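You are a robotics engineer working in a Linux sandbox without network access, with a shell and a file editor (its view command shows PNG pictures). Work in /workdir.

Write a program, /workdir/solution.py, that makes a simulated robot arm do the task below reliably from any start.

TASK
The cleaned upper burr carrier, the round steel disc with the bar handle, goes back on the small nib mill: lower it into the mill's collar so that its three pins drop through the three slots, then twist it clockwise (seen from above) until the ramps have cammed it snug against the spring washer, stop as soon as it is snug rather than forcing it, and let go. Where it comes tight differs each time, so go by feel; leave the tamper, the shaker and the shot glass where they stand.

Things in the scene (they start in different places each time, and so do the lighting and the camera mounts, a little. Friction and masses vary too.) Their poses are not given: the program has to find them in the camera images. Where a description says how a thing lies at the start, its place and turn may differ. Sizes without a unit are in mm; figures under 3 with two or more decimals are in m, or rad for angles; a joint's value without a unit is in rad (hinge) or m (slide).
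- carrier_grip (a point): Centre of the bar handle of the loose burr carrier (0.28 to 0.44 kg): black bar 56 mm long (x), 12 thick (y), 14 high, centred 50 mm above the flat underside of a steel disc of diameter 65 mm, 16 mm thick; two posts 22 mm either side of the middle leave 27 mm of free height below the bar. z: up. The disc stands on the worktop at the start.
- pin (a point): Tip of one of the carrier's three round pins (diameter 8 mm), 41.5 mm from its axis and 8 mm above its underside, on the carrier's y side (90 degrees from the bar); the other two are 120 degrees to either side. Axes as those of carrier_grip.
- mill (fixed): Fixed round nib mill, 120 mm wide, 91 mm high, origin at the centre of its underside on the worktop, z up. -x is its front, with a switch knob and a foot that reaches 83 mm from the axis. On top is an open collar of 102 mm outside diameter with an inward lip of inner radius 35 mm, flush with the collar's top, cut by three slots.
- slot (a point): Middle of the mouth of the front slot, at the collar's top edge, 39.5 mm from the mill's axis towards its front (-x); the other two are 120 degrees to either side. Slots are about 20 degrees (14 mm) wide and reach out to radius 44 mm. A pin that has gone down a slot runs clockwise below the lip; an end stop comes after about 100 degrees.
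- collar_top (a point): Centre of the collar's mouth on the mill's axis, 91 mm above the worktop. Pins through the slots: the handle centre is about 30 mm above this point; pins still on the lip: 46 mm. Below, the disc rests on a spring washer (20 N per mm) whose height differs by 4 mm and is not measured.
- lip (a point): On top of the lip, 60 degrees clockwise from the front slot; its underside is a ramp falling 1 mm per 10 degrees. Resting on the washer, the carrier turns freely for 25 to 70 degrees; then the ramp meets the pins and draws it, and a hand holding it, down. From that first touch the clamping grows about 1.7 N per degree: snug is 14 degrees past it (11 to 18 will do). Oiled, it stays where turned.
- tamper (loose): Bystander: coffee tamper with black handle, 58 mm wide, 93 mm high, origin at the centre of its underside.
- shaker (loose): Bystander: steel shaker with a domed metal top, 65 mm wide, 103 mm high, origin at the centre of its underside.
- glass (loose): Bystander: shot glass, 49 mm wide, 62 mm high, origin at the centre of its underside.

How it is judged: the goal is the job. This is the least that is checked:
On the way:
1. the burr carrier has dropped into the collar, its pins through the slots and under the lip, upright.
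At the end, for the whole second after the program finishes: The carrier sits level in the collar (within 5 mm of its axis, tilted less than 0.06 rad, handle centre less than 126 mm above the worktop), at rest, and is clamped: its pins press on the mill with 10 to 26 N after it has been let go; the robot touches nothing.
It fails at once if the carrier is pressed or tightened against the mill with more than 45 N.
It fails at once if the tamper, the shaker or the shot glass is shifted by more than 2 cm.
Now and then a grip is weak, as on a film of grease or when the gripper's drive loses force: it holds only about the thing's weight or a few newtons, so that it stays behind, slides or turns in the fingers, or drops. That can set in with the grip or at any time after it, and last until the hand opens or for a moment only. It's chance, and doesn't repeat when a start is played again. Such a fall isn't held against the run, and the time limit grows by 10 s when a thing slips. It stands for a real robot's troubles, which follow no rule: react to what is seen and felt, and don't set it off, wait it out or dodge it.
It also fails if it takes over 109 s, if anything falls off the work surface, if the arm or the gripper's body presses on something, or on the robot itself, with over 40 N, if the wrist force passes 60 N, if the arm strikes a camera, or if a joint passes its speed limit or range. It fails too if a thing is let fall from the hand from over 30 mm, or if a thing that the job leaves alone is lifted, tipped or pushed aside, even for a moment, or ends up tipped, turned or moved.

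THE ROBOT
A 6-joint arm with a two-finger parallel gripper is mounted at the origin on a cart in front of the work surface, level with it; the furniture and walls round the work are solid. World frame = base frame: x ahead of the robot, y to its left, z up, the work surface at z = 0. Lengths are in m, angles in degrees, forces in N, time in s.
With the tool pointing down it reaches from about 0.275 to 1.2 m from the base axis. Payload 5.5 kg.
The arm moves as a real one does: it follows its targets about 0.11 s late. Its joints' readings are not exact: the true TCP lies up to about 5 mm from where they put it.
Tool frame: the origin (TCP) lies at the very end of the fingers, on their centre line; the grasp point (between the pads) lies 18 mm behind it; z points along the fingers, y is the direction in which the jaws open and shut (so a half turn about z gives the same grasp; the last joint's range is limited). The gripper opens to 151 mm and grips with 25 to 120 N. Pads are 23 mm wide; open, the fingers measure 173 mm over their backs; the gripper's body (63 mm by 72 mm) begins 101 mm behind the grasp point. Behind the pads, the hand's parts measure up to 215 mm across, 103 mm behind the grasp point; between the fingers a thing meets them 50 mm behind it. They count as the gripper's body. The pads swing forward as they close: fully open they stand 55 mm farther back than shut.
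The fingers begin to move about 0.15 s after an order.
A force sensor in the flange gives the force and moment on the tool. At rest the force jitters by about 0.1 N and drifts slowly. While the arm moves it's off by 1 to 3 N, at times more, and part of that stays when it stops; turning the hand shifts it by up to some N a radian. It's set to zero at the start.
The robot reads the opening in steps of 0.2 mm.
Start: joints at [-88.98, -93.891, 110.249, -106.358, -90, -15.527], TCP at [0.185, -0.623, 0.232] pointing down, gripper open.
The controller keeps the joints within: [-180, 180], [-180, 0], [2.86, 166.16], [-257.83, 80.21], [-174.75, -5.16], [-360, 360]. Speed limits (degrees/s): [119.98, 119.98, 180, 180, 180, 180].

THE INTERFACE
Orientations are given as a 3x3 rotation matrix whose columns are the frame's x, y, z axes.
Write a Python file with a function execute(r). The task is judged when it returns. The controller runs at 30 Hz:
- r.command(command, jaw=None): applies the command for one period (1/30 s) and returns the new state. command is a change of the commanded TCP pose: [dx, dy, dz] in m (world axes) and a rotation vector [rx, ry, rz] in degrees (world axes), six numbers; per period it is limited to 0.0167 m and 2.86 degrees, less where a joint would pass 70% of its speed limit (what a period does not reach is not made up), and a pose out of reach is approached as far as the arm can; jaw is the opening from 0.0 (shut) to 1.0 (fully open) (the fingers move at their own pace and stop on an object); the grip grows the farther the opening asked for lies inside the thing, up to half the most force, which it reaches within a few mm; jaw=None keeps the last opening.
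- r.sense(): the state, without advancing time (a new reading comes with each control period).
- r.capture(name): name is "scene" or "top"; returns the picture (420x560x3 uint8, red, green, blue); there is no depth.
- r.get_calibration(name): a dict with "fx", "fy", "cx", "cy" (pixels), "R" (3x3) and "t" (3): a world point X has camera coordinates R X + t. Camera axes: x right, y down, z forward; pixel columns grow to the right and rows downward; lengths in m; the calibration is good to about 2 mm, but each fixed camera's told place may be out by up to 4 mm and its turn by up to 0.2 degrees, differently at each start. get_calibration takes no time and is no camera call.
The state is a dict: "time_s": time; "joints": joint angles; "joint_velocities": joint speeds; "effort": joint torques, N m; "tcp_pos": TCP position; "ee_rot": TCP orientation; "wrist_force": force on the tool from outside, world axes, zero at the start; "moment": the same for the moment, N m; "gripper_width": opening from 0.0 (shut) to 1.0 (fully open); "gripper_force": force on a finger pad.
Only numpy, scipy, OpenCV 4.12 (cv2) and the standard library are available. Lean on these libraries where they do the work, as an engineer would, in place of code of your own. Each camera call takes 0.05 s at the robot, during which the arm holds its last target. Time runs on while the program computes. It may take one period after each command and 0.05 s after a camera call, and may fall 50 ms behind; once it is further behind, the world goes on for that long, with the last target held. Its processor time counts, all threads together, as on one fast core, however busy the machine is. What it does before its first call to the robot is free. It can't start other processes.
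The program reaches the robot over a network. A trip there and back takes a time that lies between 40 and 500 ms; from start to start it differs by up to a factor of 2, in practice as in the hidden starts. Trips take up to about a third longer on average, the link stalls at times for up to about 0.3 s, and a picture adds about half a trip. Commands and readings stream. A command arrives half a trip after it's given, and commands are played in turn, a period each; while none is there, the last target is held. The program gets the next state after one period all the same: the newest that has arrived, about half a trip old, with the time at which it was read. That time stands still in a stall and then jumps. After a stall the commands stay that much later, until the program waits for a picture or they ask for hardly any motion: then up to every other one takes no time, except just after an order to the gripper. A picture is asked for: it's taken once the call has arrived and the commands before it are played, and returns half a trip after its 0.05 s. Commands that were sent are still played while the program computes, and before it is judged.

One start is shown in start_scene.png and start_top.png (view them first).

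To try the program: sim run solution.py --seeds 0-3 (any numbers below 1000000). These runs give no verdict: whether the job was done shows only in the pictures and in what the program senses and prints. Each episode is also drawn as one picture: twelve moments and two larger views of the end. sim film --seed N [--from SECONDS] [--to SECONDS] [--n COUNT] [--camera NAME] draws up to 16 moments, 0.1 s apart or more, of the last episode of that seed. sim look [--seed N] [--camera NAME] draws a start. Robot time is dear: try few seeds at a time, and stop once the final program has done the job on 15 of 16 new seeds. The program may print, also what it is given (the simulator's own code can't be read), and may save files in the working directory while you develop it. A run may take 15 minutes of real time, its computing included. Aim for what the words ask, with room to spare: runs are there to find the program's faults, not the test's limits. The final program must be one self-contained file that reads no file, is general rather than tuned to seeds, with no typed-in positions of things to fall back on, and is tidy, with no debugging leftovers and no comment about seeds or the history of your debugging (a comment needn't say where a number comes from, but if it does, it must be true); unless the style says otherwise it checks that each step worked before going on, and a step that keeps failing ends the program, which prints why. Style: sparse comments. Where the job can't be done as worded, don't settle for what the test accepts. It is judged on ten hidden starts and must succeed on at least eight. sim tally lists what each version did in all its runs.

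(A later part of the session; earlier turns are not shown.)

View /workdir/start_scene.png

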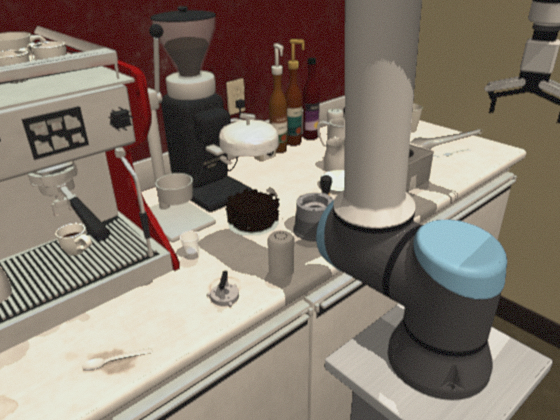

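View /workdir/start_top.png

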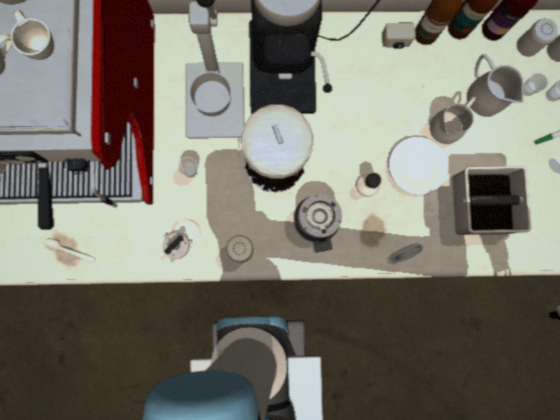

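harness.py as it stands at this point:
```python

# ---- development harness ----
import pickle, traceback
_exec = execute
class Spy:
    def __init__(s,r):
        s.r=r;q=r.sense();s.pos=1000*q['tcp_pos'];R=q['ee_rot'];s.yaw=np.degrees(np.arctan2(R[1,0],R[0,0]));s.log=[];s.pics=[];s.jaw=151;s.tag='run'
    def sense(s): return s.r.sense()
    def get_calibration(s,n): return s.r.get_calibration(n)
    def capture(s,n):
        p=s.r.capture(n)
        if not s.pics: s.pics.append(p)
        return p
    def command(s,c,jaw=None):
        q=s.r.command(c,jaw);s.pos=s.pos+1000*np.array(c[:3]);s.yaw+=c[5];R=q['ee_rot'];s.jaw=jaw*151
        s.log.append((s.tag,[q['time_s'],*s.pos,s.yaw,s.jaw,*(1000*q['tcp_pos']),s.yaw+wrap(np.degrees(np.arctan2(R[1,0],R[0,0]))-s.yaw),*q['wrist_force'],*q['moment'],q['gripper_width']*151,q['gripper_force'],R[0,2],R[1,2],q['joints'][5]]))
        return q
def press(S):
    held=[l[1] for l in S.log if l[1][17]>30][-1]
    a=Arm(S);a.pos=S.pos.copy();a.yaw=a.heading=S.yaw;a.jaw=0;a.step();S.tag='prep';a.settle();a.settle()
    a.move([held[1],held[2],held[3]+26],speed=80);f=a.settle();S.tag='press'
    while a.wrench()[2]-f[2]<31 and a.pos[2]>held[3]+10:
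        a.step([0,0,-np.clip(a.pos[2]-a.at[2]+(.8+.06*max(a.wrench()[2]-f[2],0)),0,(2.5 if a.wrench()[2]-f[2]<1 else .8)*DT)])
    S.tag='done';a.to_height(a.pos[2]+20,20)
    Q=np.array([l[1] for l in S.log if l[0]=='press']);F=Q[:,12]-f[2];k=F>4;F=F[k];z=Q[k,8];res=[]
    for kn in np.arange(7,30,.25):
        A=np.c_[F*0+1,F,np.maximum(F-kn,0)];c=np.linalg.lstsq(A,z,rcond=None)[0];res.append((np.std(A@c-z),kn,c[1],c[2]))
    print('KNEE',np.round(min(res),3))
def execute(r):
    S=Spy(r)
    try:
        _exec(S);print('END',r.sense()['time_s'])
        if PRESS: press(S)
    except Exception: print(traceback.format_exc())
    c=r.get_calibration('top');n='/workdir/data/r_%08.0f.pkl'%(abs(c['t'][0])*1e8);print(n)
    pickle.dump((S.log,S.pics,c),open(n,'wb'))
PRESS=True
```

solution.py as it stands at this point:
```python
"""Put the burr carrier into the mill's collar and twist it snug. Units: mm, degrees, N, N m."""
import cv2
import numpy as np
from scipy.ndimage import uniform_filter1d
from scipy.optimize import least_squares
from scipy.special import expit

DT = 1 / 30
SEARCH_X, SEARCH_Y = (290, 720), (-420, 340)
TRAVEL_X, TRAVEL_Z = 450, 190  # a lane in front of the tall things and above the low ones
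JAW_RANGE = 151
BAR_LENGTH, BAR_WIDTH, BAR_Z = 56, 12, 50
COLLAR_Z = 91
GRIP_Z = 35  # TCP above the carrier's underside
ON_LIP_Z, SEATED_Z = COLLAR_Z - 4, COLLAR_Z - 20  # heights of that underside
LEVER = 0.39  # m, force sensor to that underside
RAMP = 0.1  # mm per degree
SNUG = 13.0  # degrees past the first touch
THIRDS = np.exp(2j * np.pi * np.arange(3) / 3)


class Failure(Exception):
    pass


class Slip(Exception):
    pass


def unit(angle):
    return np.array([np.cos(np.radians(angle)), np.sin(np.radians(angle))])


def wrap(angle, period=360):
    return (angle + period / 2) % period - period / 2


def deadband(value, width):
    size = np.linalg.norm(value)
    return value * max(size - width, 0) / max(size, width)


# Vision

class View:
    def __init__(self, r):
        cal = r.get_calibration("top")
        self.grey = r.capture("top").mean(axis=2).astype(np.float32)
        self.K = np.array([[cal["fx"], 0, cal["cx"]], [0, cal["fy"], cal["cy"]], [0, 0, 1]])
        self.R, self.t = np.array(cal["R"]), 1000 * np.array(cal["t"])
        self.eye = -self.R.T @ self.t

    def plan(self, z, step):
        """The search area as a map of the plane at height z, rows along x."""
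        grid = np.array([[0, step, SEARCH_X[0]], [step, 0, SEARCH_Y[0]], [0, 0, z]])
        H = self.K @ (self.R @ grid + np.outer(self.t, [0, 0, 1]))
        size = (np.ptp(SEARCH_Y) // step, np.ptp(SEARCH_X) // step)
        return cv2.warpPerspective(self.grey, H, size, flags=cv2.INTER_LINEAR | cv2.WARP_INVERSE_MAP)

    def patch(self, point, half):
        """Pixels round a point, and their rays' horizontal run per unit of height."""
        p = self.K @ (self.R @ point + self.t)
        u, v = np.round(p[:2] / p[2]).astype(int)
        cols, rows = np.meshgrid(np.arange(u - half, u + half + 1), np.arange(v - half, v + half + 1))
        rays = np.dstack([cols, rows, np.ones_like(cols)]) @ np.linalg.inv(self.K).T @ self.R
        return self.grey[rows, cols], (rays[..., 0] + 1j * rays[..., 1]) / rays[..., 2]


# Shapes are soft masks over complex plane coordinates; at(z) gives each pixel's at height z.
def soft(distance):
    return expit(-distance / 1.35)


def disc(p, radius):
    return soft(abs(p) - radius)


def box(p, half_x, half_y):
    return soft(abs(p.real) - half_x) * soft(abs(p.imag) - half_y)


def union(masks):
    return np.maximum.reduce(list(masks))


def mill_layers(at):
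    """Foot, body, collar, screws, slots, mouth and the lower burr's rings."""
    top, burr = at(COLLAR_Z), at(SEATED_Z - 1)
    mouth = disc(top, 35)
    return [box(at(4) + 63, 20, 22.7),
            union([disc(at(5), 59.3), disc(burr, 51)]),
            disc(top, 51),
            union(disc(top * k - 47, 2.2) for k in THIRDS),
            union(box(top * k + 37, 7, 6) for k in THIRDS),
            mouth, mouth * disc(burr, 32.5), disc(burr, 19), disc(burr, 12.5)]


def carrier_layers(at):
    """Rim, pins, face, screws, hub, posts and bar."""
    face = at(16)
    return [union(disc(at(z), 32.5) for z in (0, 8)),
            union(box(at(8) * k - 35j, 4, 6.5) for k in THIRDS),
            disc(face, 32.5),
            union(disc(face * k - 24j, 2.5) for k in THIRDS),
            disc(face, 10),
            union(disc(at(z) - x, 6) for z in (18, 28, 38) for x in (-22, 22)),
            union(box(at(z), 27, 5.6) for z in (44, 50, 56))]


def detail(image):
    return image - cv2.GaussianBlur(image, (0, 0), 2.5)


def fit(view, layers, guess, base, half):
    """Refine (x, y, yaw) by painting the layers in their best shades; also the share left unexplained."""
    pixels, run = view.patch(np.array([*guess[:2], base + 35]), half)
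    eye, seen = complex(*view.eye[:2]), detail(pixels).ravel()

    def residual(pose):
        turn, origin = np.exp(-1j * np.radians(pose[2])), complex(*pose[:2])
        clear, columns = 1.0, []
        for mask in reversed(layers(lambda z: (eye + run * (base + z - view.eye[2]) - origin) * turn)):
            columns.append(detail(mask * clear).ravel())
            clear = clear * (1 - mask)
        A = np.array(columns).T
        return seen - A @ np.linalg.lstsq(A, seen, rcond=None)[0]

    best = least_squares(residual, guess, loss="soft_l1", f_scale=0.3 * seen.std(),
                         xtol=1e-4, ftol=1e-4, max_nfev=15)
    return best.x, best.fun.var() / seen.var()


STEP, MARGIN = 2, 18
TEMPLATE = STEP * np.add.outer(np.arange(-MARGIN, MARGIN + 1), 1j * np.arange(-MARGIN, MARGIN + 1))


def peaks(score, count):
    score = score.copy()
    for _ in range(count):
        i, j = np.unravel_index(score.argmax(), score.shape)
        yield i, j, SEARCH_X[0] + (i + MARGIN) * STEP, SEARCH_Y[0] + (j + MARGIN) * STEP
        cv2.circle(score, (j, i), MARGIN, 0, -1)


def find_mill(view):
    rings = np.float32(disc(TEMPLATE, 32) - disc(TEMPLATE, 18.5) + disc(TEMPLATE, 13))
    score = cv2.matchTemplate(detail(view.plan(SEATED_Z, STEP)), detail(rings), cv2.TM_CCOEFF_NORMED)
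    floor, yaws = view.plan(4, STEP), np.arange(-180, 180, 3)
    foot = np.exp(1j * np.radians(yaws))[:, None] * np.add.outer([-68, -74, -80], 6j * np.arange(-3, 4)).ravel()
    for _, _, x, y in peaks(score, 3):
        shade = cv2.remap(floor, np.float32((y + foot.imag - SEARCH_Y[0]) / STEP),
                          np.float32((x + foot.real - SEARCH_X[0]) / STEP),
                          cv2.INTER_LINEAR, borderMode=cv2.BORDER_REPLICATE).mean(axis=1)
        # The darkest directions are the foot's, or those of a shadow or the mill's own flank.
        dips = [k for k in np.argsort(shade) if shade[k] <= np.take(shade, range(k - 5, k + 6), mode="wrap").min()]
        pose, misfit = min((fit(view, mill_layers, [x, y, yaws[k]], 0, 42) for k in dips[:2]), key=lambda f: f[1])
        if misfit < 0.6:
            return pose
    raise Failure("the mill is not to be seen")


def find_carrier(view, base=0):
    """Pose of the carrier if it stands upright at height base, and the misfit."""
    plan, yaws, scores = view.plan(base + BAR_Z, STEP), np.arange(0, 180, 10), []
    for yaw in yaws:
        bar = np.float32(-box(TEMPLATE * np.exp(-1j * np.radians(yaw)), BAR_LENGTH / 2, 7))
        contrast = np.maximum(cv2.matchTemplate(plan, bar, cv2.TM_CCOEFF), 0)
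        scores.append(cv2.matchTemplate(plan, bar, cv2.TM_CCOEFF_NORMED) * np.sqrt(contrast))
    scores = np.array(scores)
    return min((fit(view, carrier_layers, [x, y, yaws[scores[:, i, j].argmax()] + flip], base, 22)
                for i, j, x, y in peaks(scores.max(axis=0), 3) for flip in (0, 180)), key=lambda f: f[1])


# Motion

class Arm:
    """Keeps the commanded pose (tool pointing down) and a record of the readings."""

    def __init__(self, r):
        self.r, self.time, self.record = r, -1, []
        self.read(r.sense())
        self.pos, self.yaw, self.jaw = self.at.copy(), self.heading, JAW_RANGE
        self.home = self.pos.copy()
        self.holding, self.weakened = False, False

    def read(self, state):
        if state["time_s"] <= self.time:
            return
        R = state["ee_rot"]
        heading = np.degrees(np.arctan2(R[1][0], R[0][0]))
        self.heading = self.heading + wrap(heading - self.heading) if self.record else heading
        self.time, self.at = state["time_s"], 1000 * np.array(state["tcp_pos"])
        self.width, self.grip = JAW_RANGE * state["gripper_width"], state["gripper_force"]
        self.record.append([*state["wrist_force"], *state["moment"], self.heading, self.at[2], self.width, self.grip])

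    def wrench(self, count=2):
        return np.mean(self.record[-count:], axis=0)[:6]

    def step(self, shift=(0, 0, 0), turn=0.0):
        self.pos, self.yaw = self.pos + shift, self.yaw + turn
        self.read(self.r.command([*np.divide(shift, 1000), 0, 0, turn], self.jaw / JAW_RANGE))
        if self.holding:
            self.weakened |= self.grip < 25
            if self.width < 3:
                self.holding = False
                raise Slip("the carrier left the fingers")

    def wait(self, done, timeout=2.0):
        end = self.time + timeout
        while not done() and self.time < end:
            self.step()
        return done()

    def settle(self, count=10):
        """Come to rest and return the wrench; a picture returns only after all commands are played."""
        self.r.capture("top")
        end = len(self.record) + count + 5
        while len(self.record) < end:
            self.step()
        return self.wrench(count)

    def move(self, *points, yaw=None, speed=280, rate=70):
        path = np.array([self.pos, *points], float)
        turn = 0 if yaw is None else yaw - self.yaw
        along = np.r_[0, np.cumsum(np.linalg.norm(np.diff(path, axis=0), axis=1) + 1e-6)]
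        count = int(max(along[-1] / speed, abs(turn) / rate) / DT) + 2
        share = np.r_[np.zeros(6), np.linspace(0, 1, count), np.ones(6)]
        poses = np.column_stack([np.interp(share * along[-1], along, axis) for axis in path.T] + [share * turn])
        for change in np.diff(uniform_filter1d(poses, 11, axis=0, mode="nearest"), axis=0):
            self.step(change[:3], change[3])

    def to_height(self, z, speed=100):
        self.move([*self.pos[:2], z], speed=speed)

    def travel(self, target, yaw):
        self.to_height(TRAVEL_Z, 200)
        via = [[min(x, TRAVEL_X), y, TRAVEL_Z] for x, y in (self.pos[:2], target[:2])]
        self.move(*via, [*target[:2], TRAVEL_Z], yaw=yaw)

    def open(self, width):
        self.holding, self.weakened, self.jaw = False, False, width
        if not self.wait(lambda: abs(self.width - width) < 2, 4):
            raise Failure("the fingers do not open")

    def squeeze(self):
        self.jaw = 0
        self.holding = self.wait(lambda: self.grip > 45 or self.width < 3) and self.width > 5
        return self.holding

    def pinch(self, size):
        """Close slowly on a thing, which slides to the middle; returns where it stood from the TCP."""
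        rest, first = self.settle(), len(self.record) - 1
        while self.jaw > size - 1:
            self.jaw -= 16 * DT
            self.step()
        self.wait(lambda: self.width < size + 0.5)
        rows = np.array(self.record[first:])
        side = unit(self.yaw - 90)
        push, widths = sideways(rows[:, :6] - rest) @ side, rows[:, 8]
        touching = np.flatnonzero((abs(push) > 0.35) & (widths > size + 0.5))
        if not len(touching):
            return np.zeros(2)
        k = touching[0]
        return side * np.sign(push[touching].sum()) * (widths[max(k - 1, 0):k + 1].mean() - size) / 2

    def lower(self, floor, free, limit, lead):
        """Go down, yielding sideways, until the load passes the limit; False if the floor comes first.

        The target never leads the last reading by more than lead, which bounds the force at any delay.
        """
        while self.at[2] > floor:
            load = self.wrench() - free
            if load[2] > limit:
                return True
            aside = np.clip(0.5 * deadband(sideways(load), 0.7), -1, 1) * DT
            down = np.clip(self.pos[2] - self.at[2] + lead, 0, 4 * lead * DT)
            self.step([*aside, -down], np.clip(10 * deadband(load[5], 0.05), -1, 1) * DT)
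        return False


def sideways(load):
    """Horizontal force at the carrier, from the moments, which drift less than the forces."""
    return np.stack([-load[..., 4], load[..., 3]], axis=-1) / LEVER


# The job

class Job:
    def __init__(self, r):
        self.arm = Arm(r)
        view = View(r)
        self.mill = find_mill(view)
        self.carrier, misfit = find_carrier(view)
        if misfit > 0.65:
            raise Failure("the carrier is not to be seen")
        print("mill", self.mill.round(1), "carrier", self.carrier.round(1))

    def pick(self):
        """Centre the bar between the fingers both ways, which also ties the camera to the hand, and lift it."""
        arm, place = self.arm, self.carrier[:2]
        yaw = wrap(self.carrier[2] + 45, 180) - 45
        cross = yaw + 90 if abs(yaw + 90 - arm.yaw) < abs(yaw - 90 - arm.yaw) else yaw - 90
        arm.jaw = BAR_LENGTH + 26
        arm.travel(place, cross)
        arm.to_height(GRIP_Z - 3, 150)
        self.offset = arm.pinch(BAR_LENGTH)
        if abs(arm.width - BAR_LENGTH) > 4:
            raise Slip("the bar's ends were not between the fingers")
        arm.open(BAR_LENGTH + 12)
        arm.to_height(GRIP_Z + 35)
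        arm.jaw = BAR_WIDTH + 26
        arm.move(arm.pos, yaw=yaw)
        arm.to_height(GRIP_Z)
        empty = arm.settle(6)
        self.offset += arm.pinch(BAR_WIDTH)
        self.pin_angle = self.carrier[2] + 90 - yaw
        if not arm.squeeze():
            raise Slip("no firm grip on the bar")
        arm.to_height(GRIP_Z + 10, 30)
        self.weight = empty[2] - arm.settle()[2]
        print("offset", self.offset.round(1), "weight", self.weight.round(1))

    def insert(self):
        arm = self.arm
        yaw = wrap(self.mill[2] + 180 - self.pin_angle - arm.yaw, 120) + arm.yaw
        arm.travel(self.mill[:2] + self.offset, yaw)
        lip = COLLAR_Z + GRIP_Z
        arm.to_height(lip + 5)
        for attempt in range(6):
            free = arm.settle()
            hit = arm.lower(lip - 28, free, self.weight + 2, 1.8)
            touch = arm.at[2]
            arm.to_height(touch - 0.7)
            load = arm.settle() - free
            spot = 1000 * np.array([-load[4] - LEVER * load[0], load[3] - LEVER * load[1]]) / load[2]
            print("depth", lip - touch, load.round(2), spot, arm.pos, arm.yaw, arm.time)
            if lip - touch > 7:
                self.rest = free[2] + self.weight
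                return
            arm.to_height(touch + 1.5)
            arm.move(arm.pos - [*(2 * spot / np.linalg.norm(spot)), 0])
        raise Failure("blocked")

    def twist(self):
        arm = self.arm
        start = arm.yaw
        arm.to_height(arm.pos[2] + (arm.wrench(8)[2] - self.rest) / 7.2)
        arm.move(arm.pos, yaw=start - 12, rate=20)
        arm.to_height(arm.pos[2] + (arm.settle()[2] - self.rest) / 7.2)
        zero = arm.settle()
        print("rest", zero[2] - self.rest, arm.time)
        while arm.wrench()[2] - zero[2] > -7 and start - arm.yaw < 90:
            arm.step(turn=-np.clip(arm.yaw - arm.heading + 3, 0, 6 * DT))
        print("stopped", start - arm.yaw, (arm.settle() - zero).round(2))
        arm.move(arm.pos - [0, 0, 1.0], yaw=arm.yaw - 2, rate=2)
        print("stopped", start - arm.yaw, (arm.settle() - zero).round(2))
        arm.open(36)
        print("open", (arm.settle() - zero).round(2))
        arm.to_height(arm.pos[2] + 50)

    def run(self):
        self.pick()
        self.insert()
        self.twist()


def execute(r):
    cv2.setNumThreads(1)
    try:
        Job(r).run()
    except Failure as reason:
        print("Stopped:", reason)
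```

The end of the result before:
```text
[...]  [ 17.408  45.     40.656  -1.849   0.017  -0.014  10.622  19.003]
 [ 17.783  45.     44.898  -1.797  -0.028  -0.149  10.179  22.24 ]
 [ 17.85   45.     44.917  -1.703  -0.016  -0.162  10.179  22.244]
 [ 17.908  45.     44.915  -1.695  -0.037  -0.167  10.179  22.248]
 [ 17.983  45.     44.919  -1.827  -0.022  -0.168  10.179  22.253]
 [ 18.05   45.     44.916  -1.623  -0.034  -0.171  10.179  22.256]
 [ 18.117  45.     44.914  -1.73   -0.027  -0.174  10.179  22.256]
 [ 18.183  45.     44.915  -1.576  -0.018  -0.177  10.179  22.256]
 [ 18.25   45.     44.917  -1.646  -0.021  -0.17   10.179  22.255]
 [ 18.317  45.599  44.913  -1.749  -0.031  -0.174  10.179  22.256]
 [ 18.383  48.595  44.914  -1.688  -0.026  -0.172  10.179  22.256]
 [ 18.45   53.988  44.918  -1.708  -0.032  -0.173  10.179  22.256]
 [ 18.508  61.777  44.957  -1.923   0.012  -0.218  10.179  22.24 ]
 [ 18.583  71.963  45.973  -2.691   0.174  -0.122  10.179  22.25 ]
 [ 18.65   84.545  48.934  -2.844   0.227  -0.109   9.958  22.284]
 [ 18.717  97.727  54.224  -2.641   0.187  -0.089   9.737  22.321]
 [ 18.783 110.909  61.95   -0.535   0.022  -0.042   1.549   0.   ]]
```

```bash
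cd /workdir; python3 - <<'E'
s=open('solution.py').read()
a=s.index("DT = 1 / 30");b=s.index("def unit(")
s=s[:a]+'''DT = 1 / 30
SEARCH_X, SEARCH_Y = (290, 720), (-420, 340)
TRAVEL_X, TRAVEL_Z = 450, 170  # a lane in front of the tall things and above the low ones
JAW_RANGE = 151
BAR_LENGTH, BAR_WIDTH, BAR_Z, BAR_TOP = 56, 12, 50, 57
JAW_SPARE = 26
COLLAR_Z = 91
ON_LIP_Z, SEATED_Z = COLLAR_Z - 4, COLLAR_Z - 20  # heights of the carrier's underside
GRIP_Z = 35  # TCP above that underside
MOUTH_Z = COLLAR_Z + GRIP_Z  # TCP as the disc enters the collar
LEVER = 0.39  # m, force sensor to the disc
SEAT_STIFFNESS = 7.2  # N/mm, washer and arm in series
SNUG_TURN, SNUG_DRAW = 14, 0.85  # past the ramp's first touch
THIRDS = np.exp(2j * np.pi * np.arange(3) / 3)
FZ, MZ, HEADING, HEIGHT, WIDTH, GRIP = 2, 5, 6, 7, 8, 9  # columns of Arm.record


class Failure(Exception):
    """The job cannot go on."""


class Slip(Exception):
    """The carrier has to be found and gripped anew."""


class Lost(Slip):
    """It takes a new picture to find it."""


'''+s[b:]
s=s.replace('''def deadband(value, width):
    size = np.linalg.norm(value)
    return value * max(size - width, 0) / max(size, width)
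''','''def give_way(load, deadband, gain):
    """One period's motion along a load, at no more than 1 mm or degree a second."""
    size = np.linalg.norm(load)
    return load / max(size, deadband) * np.clip(gain * (size - deadband), 0, 1) * DT


def sideways(load):
    """Horizontal force at the carrier, from the moments, which drift less than the forces."""
    return np.stack([-load[..., 4], load[..., 3]], axis=-1) / LEVER


def bend(x, y):
    """Where a line through the data bends, and by what slope."""
    def attempt(knee):
        A = np.column_stack([np.ones_like(x), x, np.maximum(x - knee, 0)])
        terms = np.linalg.lstsq(A, y, rcond=None)[0]
        return np.var(A @ terms - y), knee, terms[2]
    return min(map(attempt, np.linspace(x.min(), x.max(), 100)[8:-4]))[1:]
''')
s=s[:s.index("# Motion")]+'''# Motion

class Arm:
    """Keeps the commanded pose (tool pointing down) and a record of the readings."""

    def __init__(self, r):
        self.r, self.time, self.record = r, -1, []
        self.read(r.sense())
        self.pos, self.yaw, self.jaw = self.at.copy(), self.heading, JAW_RANGE
        self.holding, self.weakened = False, False

    def read(self, state):
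        if state["time_s"] <= self.time:
            return
        R = state["ee_rot"]
        heading = np.degrees(np.arctan2(R[1][0], R[0][0]))
        self.heading = self.heading + wrap(heading - self.heading) if self.record else heading
        self.time, self.at = state["time_s"], 1000 * np.array(state["tcp_pos"])
        self.width, self.grip = JAW_RANGE * state["gripper_width"], state["gripper_force"]
        self.record.append([*state["wrist_force"], *state["moment"], self.heading, self.at[2], self.width, self.grip])

    def wrench(self, count=2):
        return np.mean(self.record[-count:], axis=0)[:6]

    def step(self, shift=(0, 0, 0), turn=0.0):
        self.pos, self.yaw = self.pos + shift, self.yaw + turn
        self.read(self.r.command([*np.divide(shift, 1000), 0, 0, turn], self.jaw / JAW_RANGE))
        self.weakened |= self.holding and self.grip < 42

    def dropped(self):
        return self.holding and self.width < 4

    def wait(self, done, timeout=2.0):
        end = self.time + timeout
        while not done() and self.time < end:
            self.step()
        return done()

    def settle(self, count=8):
        """Come to rest and return the wrench; a picture returns only after all commands are played."""
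        self.r.capture("top")
        end = len(self.record) + count + 5
        self.wait(lambda: len(self.record) >= end, 5)
        return self.wrench(count)

    def move(self, *points, yaw=None, speed=280, rate=70):
        path = np.array([self.pos, *points], float)
        turn = 0 if yaw is None else yaw - self.yaw
        along = np.r_[0, np.cumsum(np.linalg.norm(np.diff(path, axis=0), axis=1) + 1e-6)]
        count = int(max(along[-1] / speed, abs(turn) / rate) / DT) + 2
        share = np.r_[np.zeros(6), np.linspace(0, 1, count), np.ones(6)]
        poses = np.column_stack([np.interp(share * along[-1], along, axis) for axis in path.T] + [share * turn])
        for change in np.diff(uniform_filter1d(poses, 11, axis=0, mode="nearest"), axis=0):
            self.step(change[:3], change[3])

    def to_height(self, z, speed=120):
        self.move([*self.pos[:2], z], speed=speed)

    def travel(self, place, yaw):
        self.to_height(TRAVEL_Z)
        via = [[min(x, TRAVEL_X), y, TRAVEL_Z] for x, y in (self.pos[:2], place)]
        self.move(*via, [*place, TRAVEL_Z], yaw=yaw)

    def ease_jaw(self, width):
        for self.jaw in np.linspace(self.jaw, width, int(abs(width - self.jaw) / (16 * DT)) + 2):
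            self.step()

    def open(self, width=BAR_WIDTH + JAW_SPARE):
        if self.holding:
            self.ease_jaw(BAR_WIDTH + 1)
        self.holding, self.weakened, self.jaw = False, False, width
        if not self.wait(lambda: abs(self.width - width) < 2, 4):
            raise Failure("the fingers do not open")

    def pinch(self, size, squeeze):
        """Close slowly on a thing, which slides to the middle.

        Returns where it stood from the TCP, and the wrench on the empty hand.
        """
        empty, first = self.settle(), len(self.record) - 1
        self.ease_jaw(size - squeeze)
        self.wait(lambda: self.width < size + 0.5)
        rows, side = np.array(self.record[first:]), unit(self.yaw - 90)
        push = sideways(rows[:, :6] - empty) @ side
        touching = np.flatnonzero(((rows[:, GRIP] > 0.15) | (abs(push) > 0.25)) & (rows[:, WIDTH] > size + 0.5))
        if not len(touching):
            return np.zeros(2), empty
        k = max(touching[0], 1)
        return side * np.sign(push[touching].sum()) * (rows[k - 1:k + 1, WIDTH].mean() - size) / 2, empty

    def grip_bar(self):
        result = self.pinch(BAR_WIDTH, BAR_WIDTH - 2)
        self.wait(lambda: self.grip > 50 or self.width < 4, 1.5)
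        self.holding, self.weakened = True, self.grip < 50
        return result

    # In the two guarded moves the target never leads the last reading by more than lead,
    # which bounds the force whatever the link's delay.
    def lower(self, floor, free, limit, lead):
        """Go down, giving way sideways, until the load passes the limit; False if it does not."""
        while self.at[2] > floor and not self.dropped():
            load = self.wrench() - free
            if load[FZ] > limit or self.pos[2] < self.at[2] - 0.9 * lead and np.hypot(*load[:2]) > 20:
                return True
            down = np.clip(self.pos[2] - self.at[2] + lead, 0, 4 * lead * DT)
            self.step([*give_way(sideways(load), 0.7, 0.5), -down], give_way(load[MZ], 0.05, 10))
        return False

    def turn(self, goal, lead=3.2):
        """Turn clockwise until something draws the hand down or resists; False if nothing does."""
        start, first = self.wrench(6), len(self.record) - 6
        while self.yaw > goal and not self.weakened:
            while self.record[first + 6 - 1][HEADING] > self.heading + 12:
                first += 1
            change = np.mean(self.record[-2:], axis=0) - np.mean(self.record[first:first + 6], axis=0)
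            if change[HEIGHT] < -0.2 or change[MZ] > 0.28 or change[FZ] < -9:
                return True
            self.step([*give_way(sideways(self.wrench() - start), 3.5, 0.3), 0],
                      -np.clip(self.yaw - self.heading + lead, 0, 2.5 * lead * DT))
        return False


# The job

class Job:
    def __init__(self, r):
        self.r, self.arm = r, Arm(r)
        self.home = self.arm.pos[:2].copy()
        self.view = View(r)
        self.mill = find_mill(self.view)
        self.offset = None  # from where the camera sees a thing to where the hand finds it
        self.pin_angle = None  # of a pin, from the hand's x axis
        self.slot_yaw = None  # of the hand, with the pins over the slots
        self.weight = None
        self.unloaded = None  # vertical force read when the hand neither lifts nor presses

    def grip_yaw(self, carrier):
        yaw = wrap(carrier[2] + 45, 180) - 45
        self.pin_angle = carrier[2] + 90 - yaw
        return yaw

    def aim(self):
        """Where the hand has to be for the pins to meet the slots."""
        yaw = self.arm.yaw + wrap(self.mill[2] + 180 - self.pin_angle - self.arm.yaw, 120)
        return self.mill[:2] + self.offset, yaw

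    def fetch(self):
        carrier, misfit = find_carrier(self.view)
        if misfit < 0.65 and np.linalg.norm(carrier[:2] - self.mill[:2]) > 80:
            self.centre(carrier)
            self.lift()
            self.carry()
            return
        carrier, misfit = find_carrier(self.view, ON_LIP_Z)
        if self.weight is None or misfit > 0.8 or np.linalg.norm(carrier[:2] - self.mill[:2]) > 20:
            raise Failure("the carrier is not to be seen standing upright")
        self.arm.travel(carrier[:2] + self.offset, self.grip_yaw(carrier))
        self.regrip()

    def look_and_fetch(self):
        self.arm.open(max(self.arm.jaw, BAR_WIDTH + JAW_SPARE))
        self.arm.travel(self.home, self.arm.yaw)
        self.view = View(self.r)
        self.fetch()

    def centre(self, carrier):
        """Pinch the bar end to end and then grip it across, which puts it on the hand's axis."""
        arm, yaw = self.arm, self.grip_yaw(carrier)
        place = carrier[:2] + (0 if self.offset is None else self.offset)
        arm.jaw = BAR_LENGTH + JAW_SPARE
        arm.travel(place, yaw + 90 * np.copysign(1, arm.yaw - yaw))
        arm.to_height(GRIP_Z - 3)
        along, _ = arm.pinch(BAR_LENGTH, 1)
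        if not arm.wait(lambda: arm.grip > 4 and abs(arm.width - BAR_LENGTH) < 3, 1):
            arm.jaw = BAR_LENGTH + JAW_SPARE
            raise Lost("the bar's ends were not between the fingers")
        arm.open(BAR_LENGTH + 12)
        arm.to_height(GRIP_Z + 35)
        arm.jaw = BAR_WIDTH + JAW_SPARE
        arm.move(arm.pos, yaw=yaw)
        arm.to_height(GRIP_Z)
        across, empty = arm.grip_bar()
        self.unloaded = empty[FZ]
        if self.offset is None:
            self.offset = along + across

    def lift(self):
        """Raise the carrier to the travelling height; set it down and grip again if it is poorly held."""
        arm = self.arm
        for _ in range(4):
            arm.to_height(GRIP_Z + 7, 20)
            free = arm.settle()
            weight = self.unloaded - free[FZ]
            if weight > 2 and not arm.weakened:
                self.weight = np.clip(weight, 2.8, 4.3)
                arm.to_height(TRAVEL_Z)
                arm.settle(1)
                if not arm.weakened:
                    return
                if not arm.dropped():
                    arm.to_height(GRIP_Z + 24)
                    free = arm.settle()
            if arm.dropped():
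                raise Lost("the carrier left the fingers")
            print("Weak grip: setting the carrier down to grip it again")
            arm.lower(GRIP_Z, free, 5, 2.0)
            arm.to_height(arm.at[2])
            arm.open()
            arm.to_height(GRIP_Z)
            self.unloaded = arm.grip_bar()[1][FZ]
        raise Failure("the carrier keeps slipping as it is lifted")

    def carry(self):
        """Bring it over the collar, with room below in case it has slid down the fingers."""
        arm = self.arm
        arm.travel(*self.aim())
        arm.to_height(MOUTH_Z + 21)
        free = arm.settle()
        if arm.dropped():
            raise Lost("the carrier fell on the way")
        if arm.lower(MOUTH_Z + 6, free, self.weight + 2, 2.3) or arm.dropped():
            raise Slip("the carrier slid down the fingers")

    def regrip(self):
        """Let the carrier lie on the mill, feel for the top of its bar and grip it afresh."""
        arm = self.arm
        arm.to_height(arm.at[2] if arm.holding else arm.pos[2])
        arm.open()
        place, yaw = arm.pos[:2], arm.yaw
        arm.to_height(COLLAR_Z + BAR_TOP + 10)
        arm.jaw = 0
        arm.wait(lambda: arm.width < 1)
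        if not arm.lower(SEATED_Z + BAR_TOP - 9, arm.settle(), 3, 2.0):
            arm.to_height(TRAVEL_Z)
            raise Lost("the carrier is not on the mill")
        top = arm.at[2]
        arm.move([*place, top + 4], yaw=yaw)
        arm.open()
        arm.to_height(top - BAR_TOP + GRIP_Z)
        self.unloaded = arm.grip_bar()[1][FZ]
        if arm.weakened:
            raise Slip("no firm grip on the bar")
        if arm.pos[2] > MOUTH_Z - 12:
            arm.to_height(max(arm.pos[2], MOUTH_Z) + 7, 30)
            place, yaw = self.aim()
            arm.move([*place, arm.pos[2]], yaw=yaw)

    def insert(self):
        arm = self.arm
        if arm.pos[2] < MOUTH_Z - 12:
            return
        for attempt in range(8):
            free = arm.settle()
            touched = arm.lower(MOUTH_Z - 30, free, self.weight + 2, 1.7)
            touch = arm.at[2]
            depth = MOUTH_Z - touch
            if not touched or arm.weakened or depth < -6 or 9 < depth < 13:
                raise Slip("the carrier moved in the fingers as it was lowered")
            if depth >= 13:
                self.unloaded = free[FZ] + self.weight
                arm.to_height(touch)
                return
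            arm.to_height(touch - 0.8)
            load = arm.settle() - free
            contact = np.array([-load[4] - LEVER * load[0], load[3] - LEVER * load[1]])
            print(f"Caught on the lip at a depth of {depth:.1f} mm")
            if attempt == 3:  # the pins may lie on the other side of the bar
                self.pin_angle += 60
                arm.to_height(touch + 8)
                place, yaw = self.aim()
                arm.move([*place, arm.pos[2]], yaw=yaw)
            else:
                arm.to_height(touch + 2)
                arm.move(arm.pos - [*(1.8 * contact / np.linalg.norm(contact)), 0])
        raise Failure("the pins do not find the slots")

    def rest_on_washer(self):
        arm = self.arm
        arm.to_height(arm.pos[2] + np.clip((arm.settle()[FZ] - self.unloaded) / SEAT_STIFFNESS, -1, 3))

    def find_ramp(self, slot_yaw):
        """Turn until the ramp bites; returns the hand's yaw at its first touch."""
        arm = self.arm
        if arm.yaw < slot_yaw - 5:
            arm.move(arm.pos, yaw=min(arm.yaw + 34, slot_yaw - 2), rate=30)
        self.rest_on_washer()
        arm.settle(2)
        if arm.turn(arm.yaw - 5):
            raise Slip("the carrier does not turn freely")
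        self.rest_on_washer()
        arm.settle(2)
        first = len(arm.record) - 2
        met = arm.turn(slot_yaw - 88)
        arm.settle(4)
        if arm.weakened or not met:
            raise Slip("the grip weakened" if arm.weakened else "no ramp was felt")
        rows = np.array(arm.record[first:])
        rows = rows[rows[:, HEADING] < arm.heading + 25]
        touch, draw = bend(-rows[:, HEADING], -rows[:, HEIGHT])
        drag_from, drag = bend(-rows[:, HEADING], rows[:, MZ])
        if not 0.02 < draw < 0.1 or drag < 0.01 or abs(drag_from - touch) > 4:
            raise Slip("the draw and the torque do not agree on the ramp")
        return -touch, rows[0, MZ]

    def twist(self):
        arm, slot_yaw = self.arm, self.slot_yaw
        touch, free_torque = self.find_ramp(slot_yaw)
        arm.move(arm.pos - [0, 0, SNUG_DRAW], yaw=touch - SNUG_TURN, rate=5)
        torque = arm.settle()[MZ] - free_torque
        if arm.weakened or torque < 0.12:
            raise Slip("the carrier did not follow the last turn")
        arm.open()
        arm.to_height(TRAVEL_Z)
        arm.settle(1)
        print(f"Snug: first touch after {slot_yaw - touch:.1f} degrees, "
              f"stopped {touch - arm.heading:.1f} past it at {torque:.2f} N m")

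    def run(self):
        take_hold = self.fetch
        for _ in range(5):
            try:
                take_hold()
                if self.arm.pos[2] > MOUTH_Z - 12 or self.slot_yaw is None:
                    self.slot_yaw = self.aim()[1]
                self.insert()
                self.twist()
                return
            except Slip as reason:
                print("Trying again:", reason)
                take_hold = self.look_and_fetch if isinstance(reason, Lost) else self.regrip
        raise Failure("the carrier keeps slipping")


def execute(r):
    cv2.setNumThreads(1)
    try:
        Job(r).run()
    except Failure as reason:
        print("Stopped:", reason)
'''
# slot_yaw is kept by aim()
s=s.replace('''        yaw = self.arm.yaw + wrap(self.mill[2] + 180 - self.pin_angle - self.arm.yaw, 120)
        return self.mill[:2] + self.offset, yaw
''','''        self.slot_yaw = self.arm.yaw + wrap(self.mill[2] + 180 - self.pin_angle - self.arm.yaw, 120)
        return self.mill[:2] + self.offset, self.slot_yaw
''').replace('''                if self.arm.pos[2] > MOUTH_Z - 12 or self.slot_yaw is None:
                    self.slot_yaw = self.aim()[1]
''','').replace('''self.grip_yaw(carrier))
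        self.regrip()''','''self.grip_yaw(carrier))
        self.slot_yaw = self.arm.yaw
        self.regrip()''')
s=s.replace("first + 6 - 1","first + 5").replace('''if load[FZ] > limit or self.pos[2] < self.at[2] - 0.9 * lead and np.hypot(*load[:2]) > 20:''','''if load[FZ] > limit or np.hypot(*load[:2]) > 15:''')
open('solution.py','w').write(s)
h=open('harness.py').read()
a=h.index("def press");b=h.index("def execute")
h=h[:a]+'''def press(S):
    held=[l[1] for l in S.log if l[1][17]>50][-1]
    a=Arm(S);a.pos=S.pos.copy();a.yaw=a.heading=S.yaw;a.jaw=0;S.tag='prep';a.step();a.settle();a.settle()
    a.move([held[1],held[2],held[3]+25],speed=80);f=a.settle();S.tag='press';rad=a.pos[:2]/np.linalg.norm(a.pos[:2])
    while a.wrench()[2]-f[2]<31 and a.pos[2]>held[3]+10:
        w=a.wrench()-f;F=max(w[2],0)
        dn=np.clip(a.pos[2]-a.at[2]+(.4+.06*F),0,(1.5 if F<1 else .4)*DT)
        a.step([*(sideways(w)*.12*DT-rad*dn*.6*(F>1)),-dn])
    S.tag='done';a.to_height(a.pos[2]+20,20)
    a.travel([185,-623],a.yaw);S.pics.append(S.r.capture('top'))
'''+h[b:]
open('harness.py','w').write(h)
E
cat solution.py harness.py > x.py; sim run x.py --seeds 1,3,4
```

```text
seed 1: stopped at 109.01 s: out of time (109.01 s, 0.34 s of it while the program computed)
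  peaks (forces smoothed over 0.04 s; joint_speed as a share of its limit): {'wrist_N': 15.21, 'joint_speed': 0.38}
  printed:
    Caught on the lip at a depth of -0.1 mm
    Snug: first touch after 45.5 degrees, stopped 14.0 past it at 0.40 N m
    END 49.625
seed 3: stopped at 109.01 s: out of time (109.01 s, 0.25 s of it while the program computed)
  peaks (forces smoothed over 0.04 s; joint_speed as a share of its limit): {'wrist_N': 15.93, 'joint_speed': 0.38}
  printed:
    Snug: first touch after 47.4 degrees, stopped 14.0 past it at 0.49 N m
    END 45.375
seed 4: stopped at 109.01 s: out of time (109.01 s, 0.33 s of it while the program computed)
  peaks (forces smoothed over 0.04 s; joint_speed as a share of its limit): {'wrist_N': 16.66, 'joint_speed': 0.46}
  printed:
    Snug: first touch after 49.6 degrees, stopped 14.0 past it at 0.53 N m
    END 46.8
seed 1 drawn, picture: /workdir/pics/film_22_1.png
seed 3 drawn, picture: /workdir/pics/film_22_3.png
seed 4 drawn, picture: /workdir/pics/film_22_4.png
3 run
```

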